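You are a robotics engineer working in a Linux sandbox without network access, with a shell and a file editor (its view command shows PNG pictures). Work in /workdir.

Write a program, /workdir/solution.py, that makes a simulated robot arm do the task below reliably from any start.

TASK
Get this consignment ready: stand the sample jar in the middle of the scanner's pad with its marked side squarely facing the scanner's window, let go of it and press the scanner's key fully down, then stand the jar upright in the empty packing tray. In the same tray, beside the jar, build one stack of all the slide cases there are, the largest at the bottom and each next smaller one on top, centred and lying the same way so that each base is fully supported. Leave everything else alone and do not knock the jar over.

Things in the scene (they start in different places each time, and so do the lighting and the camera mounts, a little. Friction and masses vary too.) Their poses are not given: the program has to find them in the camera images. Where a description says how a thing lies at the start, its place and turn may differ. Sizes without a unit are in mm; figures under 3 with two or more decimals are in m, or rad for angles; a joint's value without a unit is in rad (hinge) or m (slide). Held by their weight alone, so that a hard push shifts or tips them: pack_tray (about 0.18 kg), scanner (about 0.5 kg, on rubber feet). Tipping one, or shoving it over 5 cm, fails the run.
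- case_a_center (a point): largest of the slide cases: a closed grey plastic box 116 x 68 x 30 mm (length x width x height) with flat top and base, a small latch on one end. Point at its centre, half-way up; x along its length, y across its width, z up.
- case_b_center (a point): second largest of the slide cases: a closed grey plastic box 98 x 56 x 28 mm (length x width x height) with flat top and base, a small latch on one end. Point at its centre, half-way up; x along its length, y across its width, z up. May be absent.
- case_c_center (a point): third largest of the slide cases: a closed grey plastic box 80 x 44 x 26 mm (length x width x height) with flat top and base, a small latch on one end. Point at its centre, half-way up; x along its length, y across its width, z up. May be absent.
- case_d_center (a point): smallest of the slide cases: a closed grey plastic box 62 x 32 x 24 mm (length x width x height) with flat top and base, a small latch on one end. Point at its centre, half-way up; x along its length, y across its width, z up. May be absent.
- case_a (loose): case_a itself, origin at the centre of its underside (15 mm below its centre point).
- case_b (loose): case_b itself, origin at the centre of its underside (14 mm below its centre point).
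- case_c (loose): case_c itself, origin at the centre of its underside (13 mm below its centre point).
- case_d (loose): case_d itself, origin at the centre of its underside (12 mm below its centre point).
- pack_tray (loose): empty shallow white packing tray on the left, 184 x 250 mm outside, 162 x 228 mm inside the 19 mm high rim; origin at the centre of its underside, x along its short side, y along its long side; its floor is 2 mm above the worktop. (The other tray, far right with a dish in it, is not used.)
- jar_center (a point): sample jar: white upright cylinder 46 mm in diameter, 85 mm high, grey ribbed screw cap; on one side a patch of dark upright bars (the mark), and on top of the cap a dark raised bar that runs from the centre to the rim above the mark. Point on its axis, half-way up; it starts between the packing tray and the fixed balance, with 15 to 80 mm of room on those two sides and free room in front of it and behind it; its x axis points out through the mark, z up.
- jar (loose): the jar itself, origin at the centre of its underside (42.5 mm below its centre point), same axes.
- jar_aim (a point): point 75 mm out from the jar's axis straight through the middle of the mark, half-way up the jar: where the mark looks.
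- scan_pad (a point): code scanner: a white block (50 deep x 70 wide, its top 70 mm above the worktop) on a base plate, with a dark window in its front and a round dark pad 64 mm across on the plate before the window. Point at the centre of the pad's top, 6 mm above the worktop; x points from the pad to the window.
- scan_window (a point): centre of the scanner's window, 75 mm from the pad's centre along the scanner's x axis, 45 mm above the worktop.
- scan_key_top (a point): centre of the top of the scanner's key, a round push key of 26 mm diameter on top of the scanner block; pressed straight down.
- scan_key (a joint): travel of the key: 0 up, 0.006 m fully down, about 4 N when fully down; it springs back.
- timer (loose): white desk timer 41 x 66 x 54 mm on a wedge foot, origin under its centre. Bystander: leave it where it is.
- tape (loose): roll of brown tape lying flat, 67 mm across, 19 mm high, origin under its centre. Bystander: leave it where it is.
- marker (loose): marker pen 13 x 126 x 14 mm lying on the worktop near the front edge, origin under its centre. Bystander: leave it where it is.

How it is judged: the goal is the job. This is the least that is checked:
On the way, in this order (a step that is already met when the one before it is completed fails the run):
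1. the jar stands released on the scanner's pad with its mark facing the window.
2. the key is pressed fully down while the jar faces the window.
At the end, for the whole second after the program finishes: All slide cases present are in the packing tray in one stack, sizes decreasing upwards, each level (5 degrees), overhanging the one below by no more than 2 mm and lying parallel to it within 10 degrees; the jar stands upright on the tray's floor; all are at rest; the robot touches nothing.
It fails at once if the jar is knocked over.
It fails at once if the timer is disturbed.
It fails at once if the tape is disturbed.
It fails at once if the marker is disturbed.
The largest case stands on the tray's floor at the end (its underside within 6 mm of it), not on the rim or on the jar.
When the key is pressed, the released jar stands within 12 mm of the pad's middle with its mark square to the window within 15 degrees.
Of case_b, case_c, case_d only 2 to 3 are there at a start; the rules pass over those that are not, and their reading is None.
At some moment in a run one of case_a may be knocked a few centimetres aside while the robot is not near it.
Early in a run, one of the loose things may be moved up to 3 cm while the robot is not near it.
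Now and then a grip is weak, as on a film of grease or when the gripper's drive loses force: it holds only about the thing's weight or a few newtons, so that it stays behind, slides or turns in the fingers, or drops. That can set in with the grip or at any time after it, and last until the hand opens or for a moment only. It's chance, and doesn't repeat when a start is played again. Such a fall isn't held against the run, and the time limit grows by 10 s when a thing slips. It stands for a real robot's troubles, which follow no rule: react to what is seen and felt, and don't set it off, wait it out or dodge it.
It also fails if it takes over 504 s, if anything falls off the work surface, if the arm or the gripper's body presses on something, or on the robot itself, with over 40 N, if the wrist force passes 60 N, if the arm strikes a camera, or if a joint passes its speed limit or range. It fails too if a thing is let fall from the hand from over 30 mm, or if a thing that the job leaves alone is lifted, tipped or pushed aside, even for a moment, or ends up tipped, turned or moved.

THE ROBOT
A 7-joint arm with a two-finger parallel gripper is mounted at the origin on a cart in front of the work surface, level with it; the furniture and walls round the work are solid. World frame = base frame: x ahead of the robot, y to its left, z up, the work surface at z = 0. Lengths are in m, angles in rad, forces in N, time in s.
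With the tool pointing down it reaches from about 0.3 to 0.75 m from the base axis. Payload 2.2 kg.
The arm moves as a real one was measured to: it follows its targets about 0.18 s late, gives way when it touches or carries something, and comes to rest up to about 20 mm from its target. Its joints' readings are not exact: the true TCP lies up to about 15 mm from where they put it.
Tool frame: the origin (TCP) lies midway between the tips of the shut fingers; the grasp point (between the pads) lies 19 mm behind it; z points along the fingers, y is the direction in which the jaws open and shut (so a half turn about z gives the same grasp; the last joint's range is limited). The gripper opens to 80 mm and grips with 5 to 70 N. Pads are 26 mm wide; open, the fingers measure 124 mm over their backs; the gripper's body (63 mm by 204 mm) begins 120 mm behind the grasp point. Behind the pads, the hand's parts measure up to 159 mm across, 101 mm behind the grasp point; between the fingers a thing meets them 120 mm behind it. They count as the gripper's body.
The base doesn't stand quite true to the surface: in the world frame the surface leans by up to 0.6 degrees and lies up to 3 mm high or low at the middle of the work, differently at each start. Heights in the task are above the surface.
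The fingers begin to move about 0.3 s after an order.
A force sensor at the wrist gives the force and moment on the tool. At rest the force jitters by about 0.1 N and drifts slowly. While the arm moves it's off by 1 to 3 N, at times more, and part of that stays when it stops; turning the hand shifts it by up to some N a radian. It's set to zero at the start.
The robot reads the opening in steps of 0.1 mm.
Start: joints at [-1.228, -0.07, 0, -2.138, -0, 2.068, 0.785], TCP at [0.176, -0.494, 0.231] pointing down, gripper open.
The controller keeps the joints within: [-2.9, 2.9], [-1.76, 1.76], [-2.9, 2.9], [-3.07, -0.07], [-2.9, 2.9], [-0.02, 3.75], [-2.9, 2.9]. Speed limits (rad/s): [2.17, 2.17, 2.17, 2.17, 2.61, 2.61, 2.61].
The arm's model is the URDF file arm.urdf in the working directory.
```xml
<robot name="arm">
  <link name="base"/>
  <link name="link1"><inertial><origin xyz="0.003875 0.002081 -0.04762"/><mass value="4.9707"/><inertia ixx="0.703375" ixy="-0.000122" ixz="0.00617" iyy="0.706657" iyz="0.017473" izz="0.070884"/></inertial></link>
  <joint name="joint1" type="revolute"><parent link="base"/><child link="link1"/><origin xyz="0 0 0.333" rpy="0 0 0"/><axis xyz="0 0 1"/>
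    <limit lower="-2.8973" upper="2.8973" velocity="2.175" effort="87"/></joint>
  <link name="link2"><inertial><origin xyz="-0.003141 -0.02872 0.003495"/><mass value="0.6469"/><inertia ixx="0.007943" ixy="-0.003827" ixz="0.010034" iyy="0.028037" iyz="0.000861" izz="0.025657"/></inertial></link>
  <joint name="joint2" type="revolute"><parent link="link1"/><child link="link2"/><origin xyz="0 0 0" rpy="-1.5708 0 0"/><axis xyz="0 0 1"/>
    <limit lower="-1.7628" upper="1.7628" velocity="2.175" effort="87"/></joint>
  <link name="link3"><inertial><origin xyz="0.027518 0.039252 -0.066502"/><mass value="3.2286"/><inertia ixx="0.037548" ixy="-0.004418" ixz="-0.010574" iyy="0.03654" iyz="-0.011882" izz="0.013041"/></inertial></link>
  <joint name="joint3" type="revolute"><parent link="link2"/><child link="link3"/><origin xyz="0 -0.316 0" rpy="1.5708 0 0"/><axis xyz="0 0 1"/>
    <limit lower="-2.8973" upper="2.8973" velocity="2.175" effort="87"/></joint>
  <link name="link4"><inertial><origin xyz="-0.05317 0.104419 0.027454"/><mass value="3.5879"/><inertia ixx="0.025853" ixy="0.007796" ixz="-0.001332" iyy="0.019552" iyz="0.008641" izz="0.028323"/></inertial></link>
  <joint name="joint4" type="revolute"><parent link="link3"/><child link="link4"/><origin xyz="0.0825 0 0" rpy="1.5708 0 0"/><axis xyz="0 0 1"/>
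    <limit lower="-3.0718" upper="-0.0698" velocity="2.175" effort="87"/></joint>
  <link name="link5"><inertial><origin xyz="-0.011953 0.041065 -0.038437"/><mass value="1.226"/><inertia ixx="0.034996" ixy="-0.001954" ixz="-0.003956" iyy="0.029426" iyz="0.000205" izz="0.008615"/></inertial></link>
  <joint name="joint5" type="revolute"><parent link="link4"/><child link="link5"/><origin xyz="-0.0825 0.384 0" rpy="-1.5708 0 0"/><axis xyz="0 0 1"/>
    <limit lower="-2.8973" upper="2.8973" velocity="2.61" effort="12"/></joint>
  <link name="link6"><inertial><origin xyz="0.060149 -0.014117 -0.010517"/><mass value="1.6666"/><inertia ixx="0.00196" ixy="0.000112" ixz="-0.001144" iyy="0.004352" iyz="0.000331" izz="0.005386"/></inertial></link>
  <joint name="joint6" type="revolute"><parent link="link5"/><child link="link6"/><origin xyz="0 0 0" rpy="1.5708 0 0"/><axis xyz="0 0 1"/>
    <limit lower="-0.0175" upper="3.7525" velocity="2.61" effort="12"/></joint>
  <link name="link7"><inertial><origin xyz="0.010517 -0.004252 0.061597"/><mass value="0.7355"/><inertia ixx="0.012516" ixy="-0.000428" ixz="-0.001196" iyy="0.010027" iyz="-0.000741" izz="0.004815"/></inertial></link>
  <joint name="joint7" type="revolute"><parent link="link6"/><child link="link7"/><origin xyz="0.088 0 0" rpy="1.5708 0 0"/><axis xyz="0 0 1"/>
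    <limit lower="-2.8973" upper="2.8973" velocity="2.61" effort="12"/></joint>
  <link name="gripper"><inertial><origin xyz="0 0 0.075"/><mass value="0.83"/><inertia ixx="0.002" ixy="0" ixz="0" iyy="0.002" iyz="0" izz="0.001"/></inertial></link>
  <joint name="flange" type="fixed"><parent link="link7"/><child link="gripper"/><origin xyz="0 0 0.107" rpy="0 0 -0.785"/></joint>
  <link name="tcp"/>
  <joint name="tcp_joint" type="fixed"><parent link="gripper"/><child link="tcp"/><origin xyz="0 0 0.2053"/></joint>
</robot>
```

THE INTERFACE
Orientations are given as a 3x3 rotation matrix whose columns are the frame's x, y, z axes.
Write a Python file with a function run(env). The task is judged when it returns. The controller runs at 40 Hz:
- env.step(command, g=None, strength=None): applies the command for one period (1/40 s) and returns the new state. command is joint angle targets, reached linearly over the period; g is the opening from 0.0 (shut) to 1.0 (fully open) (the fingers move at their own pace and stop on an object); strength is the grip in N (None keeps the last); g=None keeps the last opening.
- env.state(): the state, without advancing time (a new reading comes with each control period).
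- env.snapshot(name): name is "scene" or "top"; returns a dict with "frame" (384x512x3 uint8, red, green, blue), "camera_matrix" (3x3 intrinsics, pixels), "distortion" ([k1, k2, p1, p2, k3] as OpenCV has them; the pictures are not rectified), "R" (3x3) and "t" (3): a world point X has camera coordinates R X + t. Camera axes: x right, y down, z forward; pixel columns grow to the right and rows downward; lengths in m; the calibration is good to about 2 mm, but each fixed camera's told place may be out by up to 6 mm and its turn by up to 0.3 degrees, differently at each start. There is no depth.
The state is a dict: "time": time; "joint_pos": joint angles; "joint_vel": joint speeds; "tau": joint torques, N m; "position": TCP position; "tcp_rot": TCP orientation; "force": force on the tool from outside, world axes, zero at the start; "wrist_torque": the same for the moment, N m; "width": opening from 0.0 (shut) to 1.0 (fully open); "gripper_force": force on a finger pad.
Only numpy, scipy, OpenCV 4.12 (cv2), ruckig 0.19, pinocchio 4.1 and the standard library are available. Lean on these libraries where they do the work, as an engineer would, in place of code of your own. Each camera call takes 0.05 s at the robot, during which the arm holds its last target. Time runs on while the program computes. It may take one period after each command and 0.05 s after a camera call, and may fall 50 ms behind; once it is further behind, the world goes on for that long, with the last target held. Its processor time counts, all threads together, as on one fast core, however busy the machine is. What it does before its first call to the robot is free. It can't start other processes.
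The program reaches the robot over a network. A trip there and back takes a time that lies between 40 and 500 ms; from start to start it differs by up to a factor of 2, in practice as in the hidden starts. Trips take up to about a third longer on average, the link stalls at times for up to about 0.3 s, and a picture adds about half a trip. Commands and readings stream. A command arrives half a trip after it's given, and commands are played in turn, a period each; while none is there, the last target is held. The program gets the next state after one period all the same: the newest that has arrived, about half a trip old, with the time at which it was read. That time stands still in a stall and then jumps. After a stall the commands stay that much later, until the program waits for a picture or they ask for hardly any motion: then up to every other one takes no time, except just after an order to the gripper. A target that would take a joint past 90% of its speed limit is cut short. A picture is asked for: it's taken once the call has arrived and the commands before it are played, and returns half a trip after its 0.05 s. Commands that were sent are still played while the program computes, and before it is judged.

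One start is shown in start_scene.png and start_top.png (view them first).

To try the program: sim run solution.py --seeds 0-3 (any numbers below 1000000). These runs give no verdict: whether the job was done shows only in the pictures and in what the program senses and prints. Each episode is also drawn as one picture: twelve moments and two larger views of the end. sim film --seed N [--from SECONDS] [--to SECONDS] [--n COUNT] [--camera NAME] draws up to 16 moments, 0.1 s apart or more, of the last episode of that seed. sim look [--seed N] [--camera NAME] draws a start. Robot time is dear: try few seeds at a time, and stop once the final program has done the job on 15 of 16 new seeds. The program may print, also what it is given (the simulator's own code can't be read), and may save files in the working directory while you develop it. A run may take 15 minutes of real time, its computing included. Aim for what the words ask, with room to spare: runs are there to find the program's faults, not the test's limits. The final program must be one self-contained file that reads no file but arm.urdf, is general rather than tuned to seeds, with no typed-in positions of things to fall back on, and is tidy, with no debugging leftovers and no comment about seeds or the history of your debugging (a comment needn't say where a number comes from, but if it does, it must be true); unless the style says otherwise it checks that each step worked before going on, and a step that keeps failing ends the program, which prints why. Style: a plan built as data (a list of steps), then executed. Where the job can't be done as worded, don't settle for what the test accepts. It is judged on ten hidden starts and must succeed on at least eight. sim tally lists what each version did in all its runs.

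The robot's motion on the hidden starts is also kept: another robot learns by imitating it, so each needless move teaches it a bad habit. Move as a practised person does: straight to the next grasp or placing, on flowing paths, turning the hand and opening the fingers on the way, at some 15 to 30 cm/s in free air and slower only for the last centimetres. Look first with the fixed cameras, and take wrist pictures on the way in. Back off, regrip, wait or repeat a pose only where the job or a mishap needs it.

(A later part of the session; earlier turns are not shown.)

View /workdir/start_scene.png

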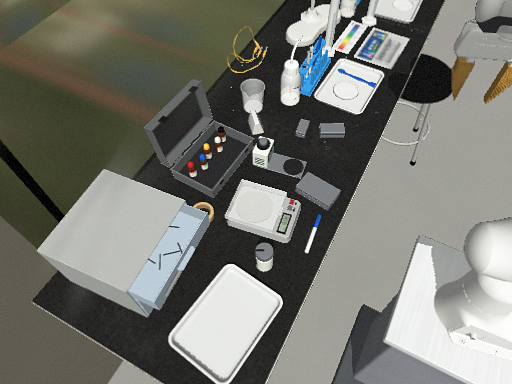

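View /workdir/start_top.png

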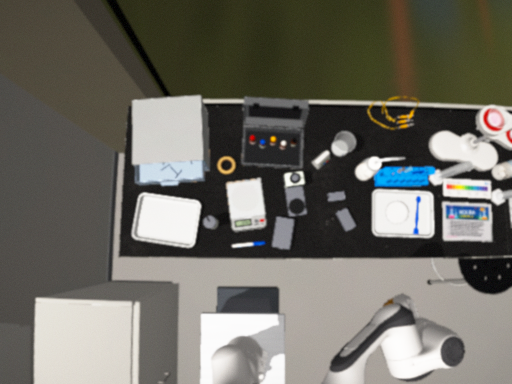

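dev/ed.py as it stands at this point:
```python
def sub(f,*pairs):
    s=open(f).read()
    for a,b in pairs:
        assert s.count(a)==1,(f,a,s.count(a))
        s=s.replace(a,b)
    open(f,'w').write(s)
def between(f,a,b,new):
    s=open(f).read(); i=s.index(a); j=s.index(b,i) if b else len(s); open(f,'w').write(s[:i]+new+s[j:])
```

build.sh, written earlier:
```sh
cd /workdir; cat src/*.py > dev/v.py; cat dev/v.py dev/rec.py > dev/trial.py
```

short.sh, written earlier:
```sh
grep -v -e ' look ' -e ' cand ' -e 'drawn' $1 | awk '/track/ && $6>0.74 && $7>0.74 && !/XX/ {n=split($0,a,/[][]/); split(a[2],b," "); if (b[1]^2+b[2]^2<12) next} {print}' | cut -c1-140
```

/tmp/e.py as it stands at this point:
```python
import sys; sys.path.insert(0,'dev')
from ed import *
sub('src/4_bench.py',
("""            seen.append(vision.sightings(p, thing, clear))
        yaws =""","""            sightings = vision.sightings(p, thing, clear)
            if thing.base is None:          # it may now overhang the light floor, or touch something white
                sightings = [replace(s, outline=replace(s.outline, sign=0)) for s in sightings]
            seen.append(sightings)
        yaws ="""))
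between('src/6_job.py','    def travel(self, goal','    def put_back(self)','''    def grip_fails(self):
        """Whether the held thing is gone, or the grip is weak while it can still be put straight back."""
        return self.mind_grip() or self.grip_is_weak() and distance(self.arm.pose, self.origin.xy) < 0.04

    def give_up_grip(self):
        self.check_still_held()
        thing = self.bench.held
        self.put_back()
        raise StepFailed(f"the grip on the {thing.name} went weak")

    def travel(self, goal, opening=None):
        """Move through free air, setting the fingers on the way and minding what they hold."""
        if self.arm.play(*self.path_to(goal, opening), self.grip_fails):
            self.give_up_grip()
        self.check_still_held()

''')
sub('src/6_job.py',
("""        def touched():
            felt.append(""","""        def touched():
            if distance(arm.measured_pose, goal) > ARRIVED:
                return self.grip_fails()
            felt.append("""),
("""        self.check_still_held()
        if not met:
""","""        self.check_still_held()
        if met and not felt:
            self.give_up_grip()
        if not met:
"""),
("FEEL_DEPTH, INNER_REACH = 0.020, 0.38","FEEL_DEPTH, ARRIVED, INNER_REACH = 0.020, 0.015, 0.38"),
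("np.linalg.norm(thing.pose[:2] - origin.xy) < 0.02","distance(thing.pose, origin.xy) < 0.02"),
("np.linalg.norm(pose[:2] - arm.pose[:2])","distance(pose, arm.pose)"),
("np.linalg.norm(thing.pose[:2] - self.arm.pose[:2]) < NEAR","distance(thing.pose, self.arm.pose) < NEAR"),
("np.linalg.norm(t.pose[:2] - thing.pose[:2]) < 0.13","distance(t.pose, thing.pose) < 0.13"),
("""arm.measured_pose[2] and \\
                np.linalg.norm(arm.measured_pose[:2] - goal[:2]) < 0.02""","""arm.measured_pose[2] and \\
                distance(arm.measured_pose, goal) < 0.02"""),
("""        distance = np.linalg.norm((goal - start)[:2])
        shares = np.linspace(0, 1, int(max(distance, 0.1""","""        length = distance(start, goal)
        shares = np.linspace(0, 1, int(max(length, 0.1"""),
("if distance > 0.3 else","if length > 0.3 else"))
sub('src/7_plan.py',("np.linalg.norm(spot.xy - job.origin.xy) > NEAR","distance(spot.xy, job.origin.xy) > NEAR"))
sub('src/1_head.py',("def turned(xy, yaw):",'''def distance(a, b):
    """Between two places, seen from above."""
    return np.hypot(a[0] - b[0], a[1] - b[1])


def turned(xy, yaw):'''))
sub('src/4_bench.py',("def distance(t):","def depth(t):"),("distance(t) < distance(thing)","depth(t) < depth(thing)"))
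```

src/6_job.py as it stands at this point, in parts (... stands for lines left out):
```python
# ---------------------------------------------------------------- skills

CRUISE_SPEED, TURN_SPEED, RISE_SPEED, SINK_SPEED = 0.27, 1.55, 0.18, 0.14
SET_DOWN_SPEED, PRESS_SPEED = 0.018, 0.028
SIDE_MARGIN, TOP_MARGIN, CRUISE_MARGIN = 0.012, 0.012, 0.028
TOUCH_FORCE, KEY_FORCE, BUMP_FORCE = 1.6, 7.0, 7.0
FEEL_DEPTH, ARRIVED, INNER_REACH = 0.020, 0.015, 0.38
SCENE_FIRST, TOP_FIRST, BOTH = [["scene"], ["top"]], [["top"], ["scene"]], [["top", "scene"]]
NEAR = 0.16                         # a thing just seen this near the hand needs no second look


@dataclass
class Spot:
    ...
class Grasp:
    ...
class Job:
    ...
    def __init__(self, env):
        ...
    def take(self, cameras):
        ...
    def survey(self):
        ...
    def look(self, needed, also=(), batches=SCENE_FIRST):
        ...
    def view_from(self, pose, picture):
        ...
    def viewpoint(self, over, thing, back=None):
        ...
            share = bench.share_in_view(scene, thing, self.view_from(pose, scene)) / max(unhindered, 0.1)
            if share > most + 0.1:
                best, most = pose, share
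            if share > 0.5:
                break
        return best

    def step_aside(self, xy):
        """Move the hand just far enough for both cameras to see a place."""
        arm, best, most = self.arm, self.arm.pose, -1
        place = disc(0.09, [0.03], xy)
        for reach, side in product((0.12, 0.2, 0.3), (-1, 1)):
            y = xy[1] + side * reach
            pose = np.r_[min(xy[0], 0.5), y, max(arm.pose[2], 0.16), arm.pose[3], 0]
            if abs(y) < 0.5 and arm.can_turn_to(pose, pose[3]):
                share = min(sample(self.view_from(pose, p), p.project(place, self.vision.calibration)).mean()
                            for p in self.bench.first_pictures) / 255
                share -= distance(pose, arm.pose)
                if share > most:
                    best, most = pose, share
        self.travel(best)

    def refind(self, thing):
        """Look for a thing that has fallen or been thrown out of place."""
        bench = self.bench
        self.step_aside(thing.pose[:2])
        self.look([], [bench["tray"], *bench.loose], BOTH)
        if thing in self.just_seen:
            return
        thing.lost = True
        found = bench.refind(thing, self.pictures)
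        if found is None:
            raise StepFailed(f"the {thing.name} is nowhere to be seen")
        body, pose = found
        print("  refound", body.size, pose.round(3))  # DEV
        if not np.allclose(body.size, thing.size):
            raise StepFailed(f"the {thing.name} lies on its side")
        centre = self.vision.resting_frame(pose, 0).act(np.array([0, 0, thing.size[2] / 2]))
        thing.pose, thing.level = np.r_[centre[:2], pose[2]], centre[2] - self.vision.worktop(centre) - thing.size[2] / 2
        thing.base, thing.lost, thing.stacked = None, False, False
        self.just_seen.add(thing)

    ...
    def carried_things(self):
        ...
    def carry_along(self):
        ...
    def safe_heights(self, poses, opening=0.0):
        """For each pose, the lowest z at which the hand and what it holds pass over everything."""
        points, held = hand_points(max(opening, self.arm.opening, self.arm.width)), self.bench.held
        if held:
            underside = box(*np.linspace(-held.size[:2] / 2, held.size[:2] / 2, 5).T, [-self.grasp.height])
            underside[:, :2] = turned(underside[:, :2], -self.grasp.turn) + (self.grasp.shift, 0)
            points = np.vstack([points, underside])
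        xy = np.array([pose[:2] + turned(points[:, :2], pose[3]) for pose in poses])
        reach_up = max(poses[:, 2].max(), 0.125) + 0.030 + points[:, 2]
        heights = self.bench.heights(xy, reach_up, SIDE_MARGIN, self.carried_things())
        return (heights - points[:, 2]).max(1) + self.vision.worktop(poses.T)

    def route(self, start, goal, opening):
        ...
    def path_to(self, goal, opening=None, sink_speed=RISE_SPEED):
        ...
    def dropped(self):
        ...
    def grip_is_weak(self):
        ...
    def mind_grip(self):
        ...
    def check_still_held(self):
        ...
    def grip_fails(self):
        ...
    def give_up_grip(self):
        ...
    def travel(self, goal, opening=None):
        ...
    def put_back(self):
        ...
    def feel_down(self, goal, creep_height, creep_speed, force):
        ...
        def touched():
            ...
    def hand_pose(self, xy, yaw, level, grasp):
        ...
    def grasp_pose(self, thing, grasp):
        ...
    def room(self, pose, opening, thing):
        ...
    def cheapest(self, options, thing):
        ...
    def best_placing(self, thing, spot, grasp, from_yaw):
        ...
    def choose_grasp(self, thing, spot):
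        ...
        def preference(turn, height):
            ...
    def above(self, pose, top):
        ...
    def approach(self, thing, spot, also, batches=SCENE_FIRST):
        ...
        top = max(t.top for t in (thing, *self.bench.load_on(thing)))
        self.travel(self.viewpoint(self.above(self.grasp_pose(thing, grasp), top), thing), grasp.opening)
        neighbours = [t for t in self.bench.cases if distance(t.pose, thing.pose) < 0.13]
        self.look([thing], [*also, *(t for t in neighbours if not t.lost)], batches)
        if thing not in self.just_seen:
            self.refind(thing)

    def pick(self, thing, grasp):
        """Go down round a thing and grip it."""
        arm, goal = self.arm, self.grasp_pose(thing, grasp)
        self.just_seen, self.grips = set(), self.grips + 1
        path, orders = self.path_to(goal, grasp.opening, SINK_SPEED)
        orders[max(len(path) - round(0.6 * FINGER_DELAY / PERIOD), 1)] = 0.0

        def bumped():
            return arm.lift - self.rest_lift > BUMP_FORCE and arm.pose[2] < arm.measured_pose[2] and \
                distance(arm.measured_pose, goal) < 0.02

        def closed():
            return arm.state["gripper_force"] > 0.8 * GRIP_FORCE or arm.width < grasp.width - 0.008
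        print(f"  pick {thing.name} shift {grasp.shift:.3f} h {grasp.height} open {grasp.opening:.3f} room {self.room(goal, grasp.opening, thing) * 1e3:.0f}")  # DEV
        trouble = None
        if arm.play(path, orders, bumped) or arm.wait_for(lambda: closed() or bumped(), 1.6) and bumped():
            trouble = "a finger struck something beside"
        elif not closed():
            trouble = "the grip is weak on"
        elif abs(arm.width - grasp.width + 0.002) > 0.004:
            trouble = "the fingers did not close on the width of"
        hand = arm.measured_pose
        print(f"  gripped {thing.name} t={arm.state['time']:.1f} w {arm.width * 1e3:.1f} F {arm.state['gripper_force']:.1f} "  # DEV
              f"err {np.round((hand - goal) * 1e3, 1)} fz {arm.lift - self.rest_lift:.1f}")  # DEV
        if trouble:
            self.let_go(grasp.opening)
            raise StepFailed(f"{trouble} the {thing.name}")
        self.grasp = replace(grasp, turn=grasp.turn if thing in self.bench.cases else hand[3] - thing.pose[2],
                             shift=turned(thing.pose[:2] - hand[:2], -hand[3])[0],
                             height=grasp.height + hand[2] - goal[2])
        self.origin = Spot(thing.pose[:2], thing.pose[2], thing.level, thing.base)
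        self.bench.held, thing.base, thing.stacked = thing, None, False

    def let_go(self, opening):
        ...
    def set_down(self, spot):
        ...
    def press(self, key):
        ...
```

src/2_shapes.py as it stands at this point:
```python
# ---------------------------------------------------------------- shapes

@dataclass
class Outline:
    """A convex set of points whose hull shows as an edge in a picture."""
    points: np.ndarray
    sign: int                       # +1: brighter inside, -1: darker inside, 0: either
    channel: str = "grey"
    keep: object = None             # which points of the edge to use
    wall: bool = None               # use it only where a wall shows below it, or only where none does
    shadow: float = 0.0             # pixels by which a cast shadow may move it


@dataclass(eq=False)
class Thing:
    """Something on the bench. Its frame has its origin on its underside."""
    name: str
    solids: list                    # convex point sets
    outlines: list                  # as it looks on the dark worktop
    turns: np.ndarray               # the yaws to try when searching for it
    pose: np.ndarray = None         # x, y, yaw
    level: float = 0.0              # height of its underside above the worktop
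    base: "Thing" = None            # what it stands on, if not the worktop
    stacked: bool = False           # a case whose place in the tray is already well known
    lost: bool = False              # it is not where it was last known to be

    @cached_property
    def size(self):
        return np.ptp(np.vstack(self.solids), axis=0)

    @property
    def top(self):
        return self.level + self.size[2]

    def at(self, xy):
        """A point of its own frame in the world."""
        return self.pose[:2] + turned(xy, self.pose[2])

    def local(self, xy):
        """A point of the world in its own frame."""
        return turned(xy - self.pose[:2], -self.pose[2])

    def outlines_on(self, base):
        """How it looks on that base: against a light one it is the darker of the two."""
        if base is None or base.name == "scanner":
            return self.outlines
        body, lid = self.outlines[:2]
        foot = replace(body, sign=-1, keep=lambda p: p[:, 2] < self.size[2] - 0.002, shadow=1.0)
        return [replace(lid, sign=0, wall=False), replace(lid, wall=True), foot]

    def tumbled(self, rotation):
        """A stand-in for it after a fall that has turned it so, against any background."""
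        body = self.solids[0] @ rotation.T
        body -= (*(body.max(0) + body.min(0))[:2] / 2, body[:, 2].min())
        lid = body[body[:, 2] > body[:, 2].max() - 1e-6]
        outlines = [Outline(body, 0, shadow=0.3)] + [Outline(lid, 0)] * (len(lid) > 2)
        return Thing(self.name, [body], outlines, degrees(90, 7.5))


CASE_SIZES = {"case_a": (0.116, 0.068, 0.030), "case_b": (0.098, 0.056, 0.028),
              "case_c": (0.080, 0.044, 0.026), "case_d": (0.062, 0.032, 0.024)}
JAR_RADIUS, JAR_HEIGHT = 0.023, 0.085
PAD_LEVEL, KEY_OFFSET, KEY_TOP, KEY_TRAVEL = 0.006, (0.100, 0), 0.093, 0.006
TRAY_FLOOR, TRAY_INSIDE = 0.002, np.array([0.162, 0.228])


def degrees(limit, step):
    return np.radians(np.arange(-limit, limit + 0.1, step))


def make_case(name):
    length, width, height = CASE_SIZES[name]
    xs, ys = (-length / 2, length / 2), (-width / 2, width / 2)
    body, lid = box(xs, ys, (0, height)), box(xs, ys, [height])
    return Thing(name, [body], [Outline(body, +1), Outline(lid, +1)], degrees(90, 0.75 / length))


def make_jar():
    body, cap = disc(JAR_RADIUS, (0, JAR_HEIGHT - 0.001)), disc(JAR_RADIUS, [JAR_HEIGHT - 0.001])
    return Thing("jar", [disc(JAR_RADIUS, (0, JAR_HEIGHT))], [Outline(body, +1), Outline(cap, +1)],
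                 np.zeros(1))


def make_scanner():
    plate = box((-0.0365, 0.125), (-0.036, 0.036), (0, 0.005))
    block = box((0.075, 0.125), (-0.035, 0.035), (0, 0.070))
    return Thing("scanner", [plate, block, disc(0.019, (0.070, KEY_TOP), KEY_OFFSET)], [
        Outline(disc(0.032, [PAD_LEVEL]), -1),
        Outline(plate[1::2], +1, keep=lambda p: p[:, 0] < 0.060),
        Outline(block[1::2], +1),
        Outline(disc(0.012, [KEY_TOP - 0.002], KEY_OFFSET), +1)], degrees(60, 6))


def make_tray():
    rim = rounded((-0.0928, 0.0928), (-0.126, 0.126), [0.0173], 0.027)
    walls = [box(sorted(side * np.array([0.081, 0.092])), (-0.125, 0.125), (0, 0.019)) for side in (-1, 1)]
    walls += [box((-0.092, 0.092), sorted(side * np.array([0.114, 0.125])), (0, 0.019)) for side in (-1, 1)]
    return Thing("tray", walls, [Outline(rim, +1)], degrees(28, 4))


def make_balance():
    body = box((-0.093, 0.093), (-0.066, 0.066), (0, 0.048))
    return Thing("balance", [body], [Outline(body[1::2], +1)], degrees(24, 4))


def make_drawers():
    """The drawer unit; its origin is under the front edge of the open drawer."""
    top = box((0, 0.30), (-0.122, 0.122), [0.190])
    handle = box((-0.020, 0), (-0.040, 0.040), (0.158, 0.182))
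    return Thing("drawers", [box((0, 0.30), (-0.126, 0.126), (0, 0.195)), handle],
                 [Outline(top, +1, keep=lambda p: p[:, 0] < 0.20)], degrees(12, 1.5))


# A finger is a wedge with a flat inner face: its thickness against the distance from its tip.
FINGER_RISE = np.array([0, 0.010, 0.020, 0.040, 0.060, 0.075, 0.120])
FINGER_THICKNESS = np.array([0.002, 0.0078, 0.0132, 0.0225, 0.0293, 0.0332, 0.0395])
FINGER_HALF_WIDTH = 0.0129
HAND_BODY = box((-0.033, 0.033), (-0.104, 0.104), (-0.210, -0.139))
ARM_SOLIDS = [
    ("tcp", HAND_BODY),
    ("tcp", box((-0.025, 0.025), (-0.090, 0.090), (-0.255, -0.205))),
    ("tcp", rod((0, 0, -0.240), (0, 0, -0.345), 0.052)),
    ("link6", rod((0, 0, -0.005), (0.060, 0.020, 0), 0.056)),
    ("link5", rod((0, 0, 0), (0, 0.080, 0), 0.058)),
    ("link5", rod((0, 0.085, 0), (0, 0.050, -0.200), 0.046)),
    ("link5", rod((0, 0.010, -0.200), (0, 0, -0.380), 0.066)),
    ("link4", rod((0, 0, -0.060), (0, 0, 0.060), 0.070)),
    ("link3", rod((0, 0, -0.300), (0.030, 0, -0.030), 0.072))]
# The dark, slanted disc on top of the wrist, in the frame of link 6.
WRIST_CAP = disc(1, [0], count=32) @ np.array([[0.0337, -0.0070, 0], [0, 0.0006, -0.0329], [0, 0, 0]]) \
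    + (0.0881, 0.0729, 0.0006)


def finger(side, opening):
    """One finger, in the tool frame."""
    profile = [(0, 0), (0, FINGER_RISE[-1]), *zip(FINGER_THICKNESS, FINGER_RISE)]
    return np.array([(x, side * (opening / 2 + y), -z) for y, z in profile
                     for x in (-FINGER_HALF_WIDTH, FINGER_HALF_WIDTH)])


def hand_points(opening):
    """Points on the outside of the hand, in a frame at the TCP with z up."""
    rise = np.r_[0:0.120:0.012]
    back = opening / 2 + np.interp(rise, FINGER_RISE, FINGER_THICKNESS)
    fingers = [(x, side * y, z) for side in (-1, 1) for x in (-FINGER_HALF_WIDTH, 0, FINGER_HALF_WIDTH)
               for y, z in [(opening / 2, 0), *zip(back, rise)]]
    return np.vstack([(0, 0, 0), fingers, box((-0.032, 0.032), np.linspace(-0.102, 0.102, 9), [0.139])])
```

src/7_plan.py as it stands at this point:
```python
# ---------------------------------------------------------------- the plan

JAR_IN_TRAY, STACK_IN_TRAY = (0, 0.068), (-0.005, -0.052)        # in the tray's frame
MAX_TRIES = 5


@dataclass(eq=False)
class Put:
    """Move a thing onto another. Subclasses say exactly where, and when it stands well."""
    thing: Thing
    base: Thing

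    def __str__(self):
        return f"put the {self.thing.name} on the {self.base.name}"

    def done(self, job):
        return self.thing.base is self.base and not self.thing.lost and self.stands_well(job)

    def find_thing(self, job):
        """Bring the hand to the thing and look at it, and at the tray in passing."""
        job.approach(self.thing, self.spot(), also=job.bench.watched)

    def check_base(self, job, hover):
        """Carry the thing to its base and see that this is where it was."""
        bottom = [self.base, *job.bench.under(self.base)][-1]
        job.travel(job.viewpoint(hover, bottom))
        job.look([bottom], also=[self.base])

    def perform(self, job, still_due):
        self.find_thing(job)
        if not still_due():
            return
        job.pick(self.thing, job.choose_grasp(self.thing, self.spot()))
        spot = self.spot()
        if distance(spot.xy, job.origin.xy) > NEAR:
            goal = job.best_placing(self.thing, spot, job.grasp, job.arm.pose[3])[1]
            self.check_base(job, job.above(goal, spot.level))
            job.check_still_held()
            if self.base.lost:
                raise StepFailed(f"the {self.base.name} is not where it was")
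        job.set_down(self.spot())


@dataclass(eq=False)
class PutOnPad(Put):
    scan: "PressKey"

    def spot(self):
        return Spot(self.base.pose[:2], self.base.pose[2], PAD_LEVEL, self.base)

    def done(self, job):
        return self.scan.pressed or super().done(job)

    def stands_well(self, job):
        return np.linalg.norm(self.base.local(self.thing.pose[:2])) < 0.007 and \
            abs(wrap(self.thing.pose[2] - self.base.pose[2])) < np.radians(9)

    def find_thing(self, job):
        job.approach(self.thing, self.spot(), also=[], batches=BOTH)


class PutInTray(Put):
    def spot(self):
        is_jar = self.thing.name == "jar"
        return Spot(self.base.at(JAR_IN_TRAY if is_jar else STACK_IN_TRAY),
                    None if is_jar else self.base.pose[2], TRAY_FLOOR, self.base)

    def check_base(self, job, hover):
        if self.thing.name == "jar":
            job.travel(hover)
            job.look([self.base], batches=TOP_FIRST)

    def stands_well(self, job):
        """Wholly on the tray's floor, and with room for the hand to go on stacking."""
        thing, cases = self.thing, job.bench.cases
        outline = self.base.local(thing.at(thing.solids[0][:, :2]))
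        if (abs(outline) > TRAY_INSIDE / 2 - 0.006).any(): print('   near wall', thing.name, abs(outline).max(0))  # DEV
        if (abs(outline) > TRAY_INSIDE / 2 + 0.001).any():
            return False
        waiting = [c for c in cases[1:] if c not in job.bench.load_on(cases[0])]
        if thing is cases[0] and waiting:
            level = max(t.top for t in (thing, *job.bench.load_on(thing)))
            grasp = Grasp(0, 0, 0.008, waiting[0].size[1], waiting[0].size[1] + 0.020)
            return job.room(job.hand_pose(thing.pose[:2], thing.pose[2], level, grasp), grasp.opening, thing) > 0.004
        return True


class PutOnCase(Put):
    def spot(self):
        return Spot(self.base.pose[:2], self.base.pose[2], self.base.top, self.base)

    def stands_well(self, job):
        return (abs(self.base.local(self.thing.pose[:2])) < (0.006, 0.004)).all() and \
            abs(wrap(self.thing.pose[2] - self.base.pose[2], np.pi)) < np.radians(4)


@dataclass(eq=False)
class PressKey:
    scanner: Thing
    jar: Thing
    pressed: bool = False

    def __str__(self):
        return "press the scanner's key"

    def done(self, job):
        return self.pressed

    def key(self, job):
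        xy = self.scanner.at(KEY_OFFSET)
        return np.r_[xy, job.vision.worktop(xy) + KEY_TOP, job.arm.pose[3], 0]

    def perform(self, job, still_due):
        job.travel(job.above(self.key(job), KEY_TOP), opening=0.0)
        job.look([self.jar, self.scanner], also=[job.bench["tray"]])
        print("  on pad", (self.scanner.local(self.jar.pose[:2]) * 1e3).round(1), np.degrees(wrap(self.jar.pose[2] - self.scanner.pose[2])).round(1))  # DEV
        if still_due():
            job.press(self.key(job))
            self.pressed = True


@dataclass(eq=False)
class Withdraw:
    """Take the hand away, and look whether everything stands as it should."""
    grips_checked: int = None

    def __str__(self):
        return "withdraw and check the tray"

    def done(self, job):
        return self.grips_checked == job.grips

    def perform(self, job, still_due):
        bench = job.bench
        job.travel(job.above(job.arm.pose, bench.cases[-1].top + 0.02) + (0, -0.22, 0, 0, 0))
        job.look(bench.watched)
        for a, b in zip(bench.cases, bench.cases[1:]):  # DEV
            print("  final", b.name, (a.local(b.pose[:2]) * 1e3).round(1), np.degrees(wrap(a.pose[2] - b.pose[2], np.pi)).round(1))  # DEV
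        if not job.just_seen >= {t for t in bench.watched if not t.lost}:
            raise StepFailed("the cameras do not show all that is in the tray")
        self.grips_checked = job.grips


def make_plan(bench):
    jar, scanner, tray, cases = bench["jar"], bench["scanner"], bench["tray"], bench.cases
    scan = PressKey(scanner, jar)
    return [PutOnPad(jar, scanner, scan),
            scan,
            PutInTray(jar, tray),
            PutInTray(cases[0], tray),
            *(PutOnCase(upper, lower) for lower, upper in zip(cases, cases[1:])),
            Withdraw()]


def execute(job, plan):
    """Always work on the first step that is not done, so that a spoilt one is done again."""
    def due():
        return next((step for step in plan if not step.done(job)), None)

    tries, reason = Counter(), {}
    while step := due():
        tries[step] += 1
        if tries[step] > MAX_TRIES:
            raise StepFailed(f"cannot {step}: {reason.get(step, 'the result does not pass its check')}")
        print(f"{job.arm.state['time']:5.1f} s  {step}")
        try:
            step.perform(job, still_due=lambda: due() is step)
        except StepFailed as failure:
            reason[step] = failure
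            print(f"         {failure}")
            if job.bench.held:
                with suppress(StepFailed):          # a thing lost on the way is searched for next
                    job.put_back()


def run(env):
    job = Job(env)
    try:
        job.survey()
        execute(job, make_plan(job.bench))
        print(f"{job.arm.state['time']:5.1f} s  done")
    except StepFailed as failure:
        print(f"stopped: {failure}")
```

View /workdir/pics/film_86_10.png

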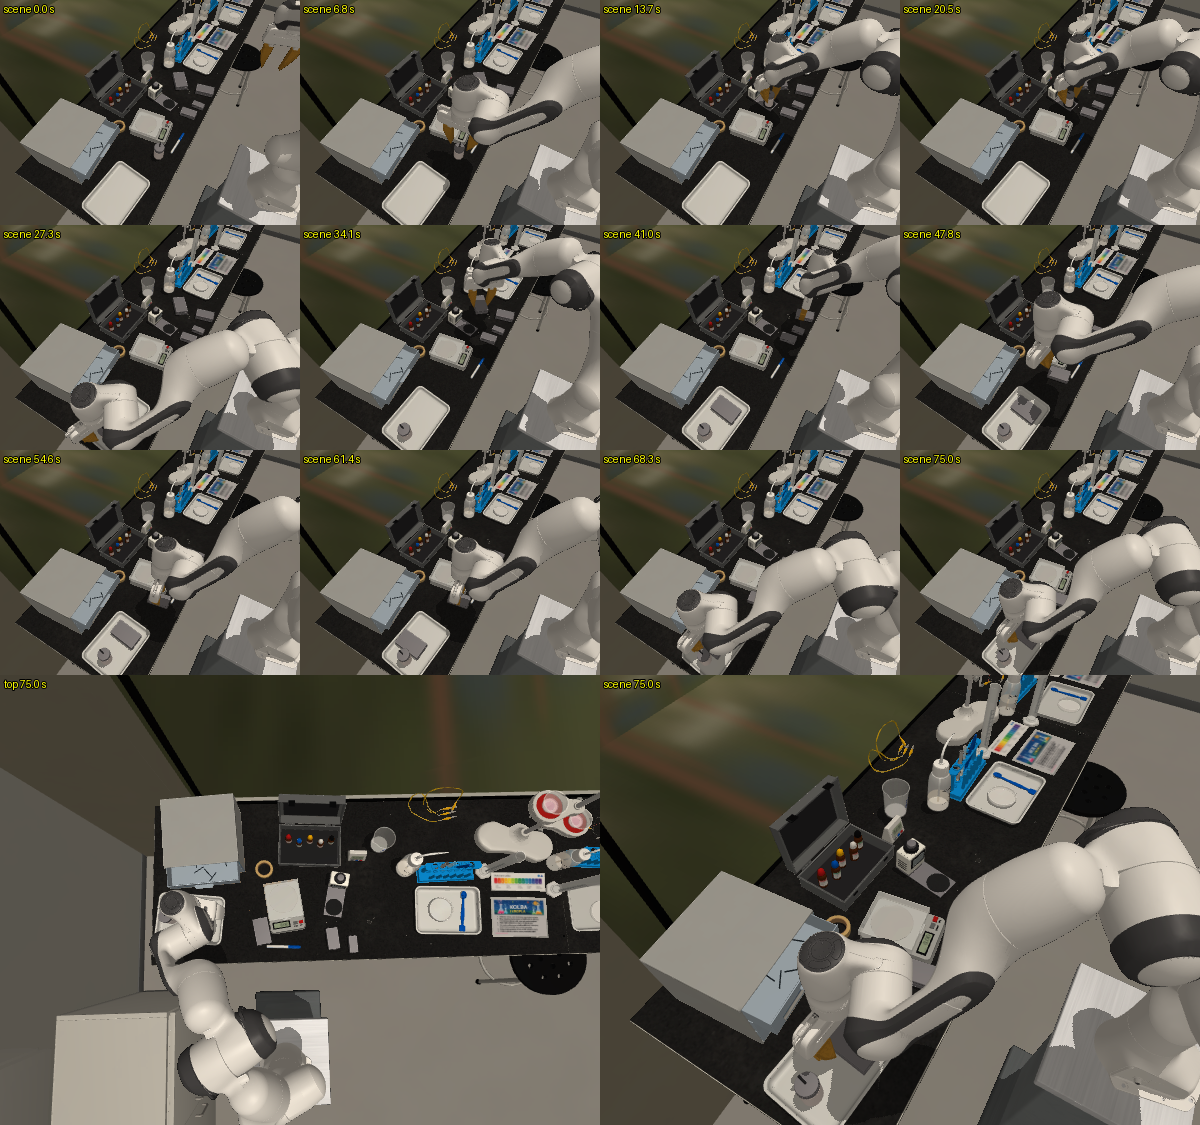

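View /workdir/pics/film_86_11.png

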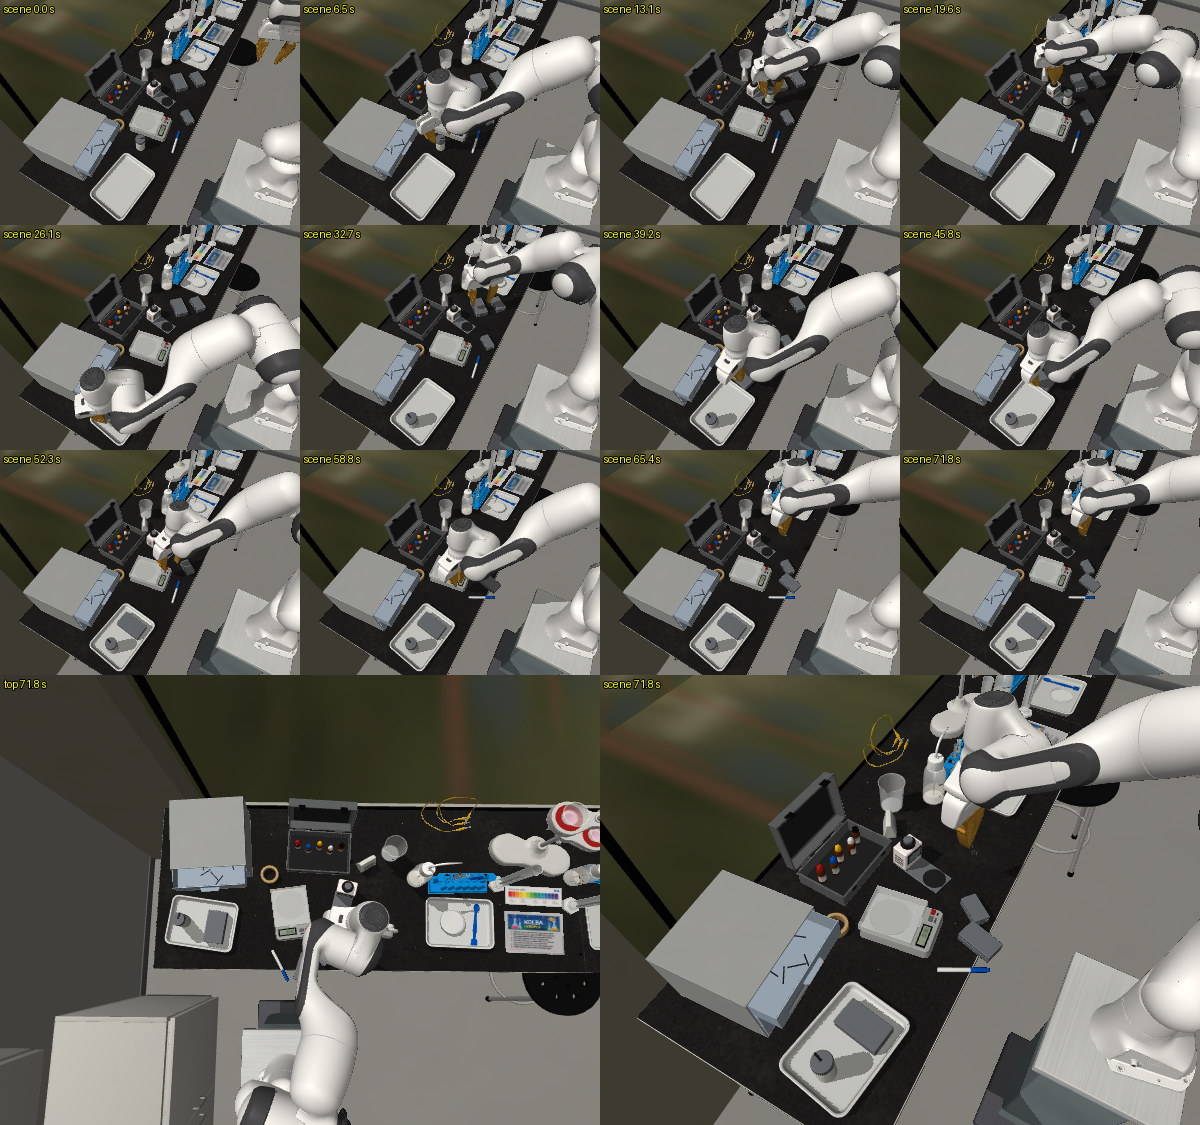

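```bash
cd /workdir; cat > /tmp/e.py <<'EOF'
import sys; sys.path.insert(0,'dev')
from ed import *
between('src/6_job.py','    def step_aside(self','        body, pose = found','''    def ways_aside(self, xy):
        """On either side of a place, the nearest pose that lets both cameras see it; the better first."""
        arm, place = self.arm, disc(0.11, [0.03], xy)

        def merit(pose):
            return min(sample(self.view_from(pose, p), p.project(place, self.vision.calibration)).mean() / 255
                       for p in self.bench.first_pictures) - distance(pose, arm.pose)
        sides = [[np.r_[min(xy[0], 0.5), y, max(arm.pose[2], 0.16), arm.pose[3], 0]
                  for y in xy[1] + side * np.array([0.12, 0.2, 0.3]) if abs(y) < 0.5] for side in (-1, 1)]
        sides = [[pose for pose in poses if arm.can_turn_to(pose, pose[3])] for poses in sides]
        return sorted((max(poses, key=merit) for poses in sides if poses), key=merit, reverse=True)

    def refind(self, thing):
        """Look for a thing that has fallen or been thrown out of place."""
        bench = self.bench
        for pose in self.ways_aside(thing.pose[:2]):
            self.travel(pose)
            self.look([], [bench["tray"], *bench.loose], BOTH)
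            if thing in self.just_seen:
                return
            thing.lost = True
            if found := bench.refind(thing, self.pictures):
                break
        else:
            raise StepFailed(f"the {thing.name} is nowhere to be seen")
''')
sub('src/6_job.py',
("    def pick(self, thing, grasp):",'''    def drag_clear(self, case, grasp):
        """Slide a case away from what leaves the fingers no room, by pressing on its lid."""
        arm, hand = self.arm, self.grasp_pose(case, grasp)
        foot = underside(case)
        wide = min(grasp.width + 0.020, FULL_OPENING)

        def merit(move):
            way = np.vstack([case.at(foot[:, :2]) + share * move[:2] for share in (0.5, 1)])
            free = self.bench.clearance(way, np.full(len(way), case.level + 0.003), case)
            towards_edge = max(-move[0], 0)
            return min(self.room(hand + move, wide, case), 0.012) + 3 * min(free, 0) - \\
                0.1 * (np.linalg.norm(move) + towards_edge)
        move = max((np.r_[turned((reach, 0), case.pose[2] + way), 0, 0, 0]
                    for reach, way in product((0.02, 0.035, 0.05), degrees(180, 45))), key=merit)
        print("  drag", move, merit(move))  # DEV
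        lid = np.r_[case.pose[:2], self.vision.worktop(case.pose) + case.top, hand[3:]]
        self.travel(self.above(lid, case.top), opening=grasp.width / 3)
        arm.wait_for(lambda: arm.width < grasp.width / 2, 2.0)
        self.feel_down(lid, 0.006, SET_DOWN_SPEED, TOUCH_FORCE)
        arm.push_with(DRAG_FORCE, 0.2)
        arm.play(arm.pose + ramp(np.linalg.norm(move), DRAG_SPEED, 0.2)[:, None] * move)
        arm.push_with(0, 0.2)
        self.bench.shift(case, case.pose + move[:3], case.level)
        self.just_seen = set()

    def pick(self, thing, grasp):'''),
("""        self.just_seen, self.grips = set(), self.grips + 1
""","""        if thing in self.bench.cases and thing.base is None and self.room(goal, grasp.opening, thing) < 0.001:
            self.drag_clear(thing, grasp)
            raise StepFailed(f"the {thing.name} had to be dragged clear to make room for the fingers")
        self.just_seen, self.grips = set(), self.grips + 1
"""),
("""            underside = box(*np.linspace(-held.size[:2] / 2, held.size[:2] / 2, 5).T, [-self.grasp.height])
            underside[:, :2] = turned(underside[:, :2], -self.grasp.turn) + (self.grasp.shift, 0)
            points = np.vstack([points, underside])
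""","""            below = turned(held.footprint, -self.grasp.turn) + (self.grasp.shift, 0)
            points = np.vstack([points, np.c_[below, np.full(len(below), -self.grasp.height)]])
"""),
("        foot = underside(case)\n",""),("case.at(foot[:, :2])","case.at(case.footprint)"),
("SET_DOWN_SPEED, PRESS_SPEED = 0.018, 0.028","SET_DOWN_SPEED, PRESS_SPEED, DRAG_SPEED = 0.018, 0.028, 0.05"),
("TOUCH_FORCE, KEY_FORCE, BUMP_FORCE = 1.6, 7.0, 7.0","TOUCH_FORCE, KEY_FORCE, BUMP_FORCE, DRAG_FORCE = 1.6, 7.0, 7.0, 9.0"))
sub('src/2_shapes.py',("""    @property
    def top(self):""",'''    @cached_property
    def footprint(self):
        """A grid of points over its underside."""
        return box(*np.linspace(-self.size[:2] / 2, self.size[:2] / 2, 5).T, [0])[:, :2]

    @property
    def top(self):'''))
sub('src/7_plan.py',("MAX_TRIES = 5","MAX_TRIES = 6"))
EOF
python3 /tmp/e.py; sh build.sh; cat > dev/dshort.sh <<'EOF'
grep -v -e ' look ' -e ' cand ' -e '   mark' $1 | awk '/track/ && $6>0.74 && $7>0.74 {n=split($0,a,/[][]/); split(a[2],b," "); if (b[1]^2+b[2]^2<36) next} {print}' | cut -c1-170
EOF
(cat dev/trial.py dev/drop.py; echo 'WIDTHS=[99,53.3,41.2,29.2]') > dev/droptrial.py; sim run dev/droptrial.py --seeds 10 > logs/d2.txt; sh dev/dshort.sh logs/d2.txt
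```

```text
seed 10: ran (61.96 s, 3.6 s of it while the program computed)
  peaks (forces smoothed over 0.04 s; joint_speed as a share of its limit): {'wrist_N': 11.89, 'joint_speed': 0.57}
  printed:
      1.5 s  put the jar on the scanner
      pick jar shift 0.000 h 0.036 open 0.072 room 20
      gripped jar t=8.7 w 43.2 F 40.0 err [-1.   0.3  0.4 -1.6  2.5] fz 0.9
      set jar t=12.9 err [ 0.2 -0.3  1.5 -0.4 -0.7] ref -1.0 fz 5.2 room 37
     13.4 s  press the scanner's key
      on pad [ 1.7 -0.3] -0.5
      key travel 5.7 bottom -6.4 F 13.0
     17.7 s  put the jar on the tray
      pick jar shift 0.000 h 0.036 open 0.072 room 37
      gripped jar t=21.0 w 43.2 F 40.0 err [ 0.   0.4  0.3  0.3 -0.2] fz 2.5
      set jar t=26.0 err [-0.2 -1.7  1.  -1.   2.7] ref -1.0 fz 7.2 room 20
     26.5 s  put the case_a on the tray
      pick case_a shift 0.000 h 0.008 open 0.080 room 45
      gripped case_a t=33.1 w 65.4 F 40.0 err [-0.2  0.1  0.   2.7  0.5] fz 0.6
      set case_a t=37.2 err [-0.4 -1.3  0.8 -0.6  3.1] ref -1.0 fz 1.5 room 13
     37.7 s  put the case_b on the case_a
      pick case_b shift 0.000 h 0.008 open 0.076 room 46
      gripped case_b t=43.8 w 53.5 F 40.0 err [ 0.1  0.2  0.6  0.5 -0.7] fz 0.2
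             the grip on the case_b went weak
     44.8 s  put the case_b on the case_a
      pick case_b shift 0.000 h 0.008 open 0.076 room 46
      gripped case_b t=45.8 w 53.0 F 40.0 err [ 0.3  0.2  0.8  0.7 -1. ] fz -0.3
    FORCED DROP 53.3 47.5833 [ 0.461 -0.171  0.094]
             the case_b slipped out of the fingers
     48.8 s  put the case_b on the case_a
       track case_b share 1.00 q 0.34 0.34 doubt 0.4 moved [-10.6   1.2   2.3]
      refound [0.098 0.028 0.056] [ 0.478  0.113 -0.009  0.001  0.032  0.023]
             the case_b lies on its side
     52.4 s  put the case_b on the case_a
       track case_b share 1.00 q 0.31 0.31 doubt 0.5 moved [-9.9  1.2  2.3]
      refound [0.098 0.028 0.056] [ 0.478  0.113 -0.009  0.001  0.032  0.021]
             the case_b lies on its side
     54.5 s  put the case_b on the case_a
       track case_b share 1.00 q 0.32 0.32 doubt 0.4 moved [-10.4   1.2   2.4]
      refound [0.098 0.028 0.056] [ 0.478  0.113 -0.009  0.001  0.031  0.023]
             the case_b lies on its side
     56.5 s  put the case_b on the case_a
       track case_b share 1.00 q 0.31 0.31 doubt 0.4 moved [-10.7   1.2   2.4]
      refound [0.098 0.028 0.056] [ 0.478  0.113 -0.009  0.001  0.03   0.023]
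             the case_b lies on its side
    stopped: cannot put the case_b on the case_a: the case_b lies on its side
    WEAK 0.15 s after grip at t=43.9, lasted 0.39, opened, pos [ 0.431 -0.385  0.016]
    WEAK 2.49 s after grip at t=48.3, lasted 0.38, DROPPED, pos [0.503 0.121 0.093]
    GRIPS 5
    LOG run_49612_1832.pkl
seed 10 drawn, picture: /workdir/pics/film_87_10.png
1 run
```

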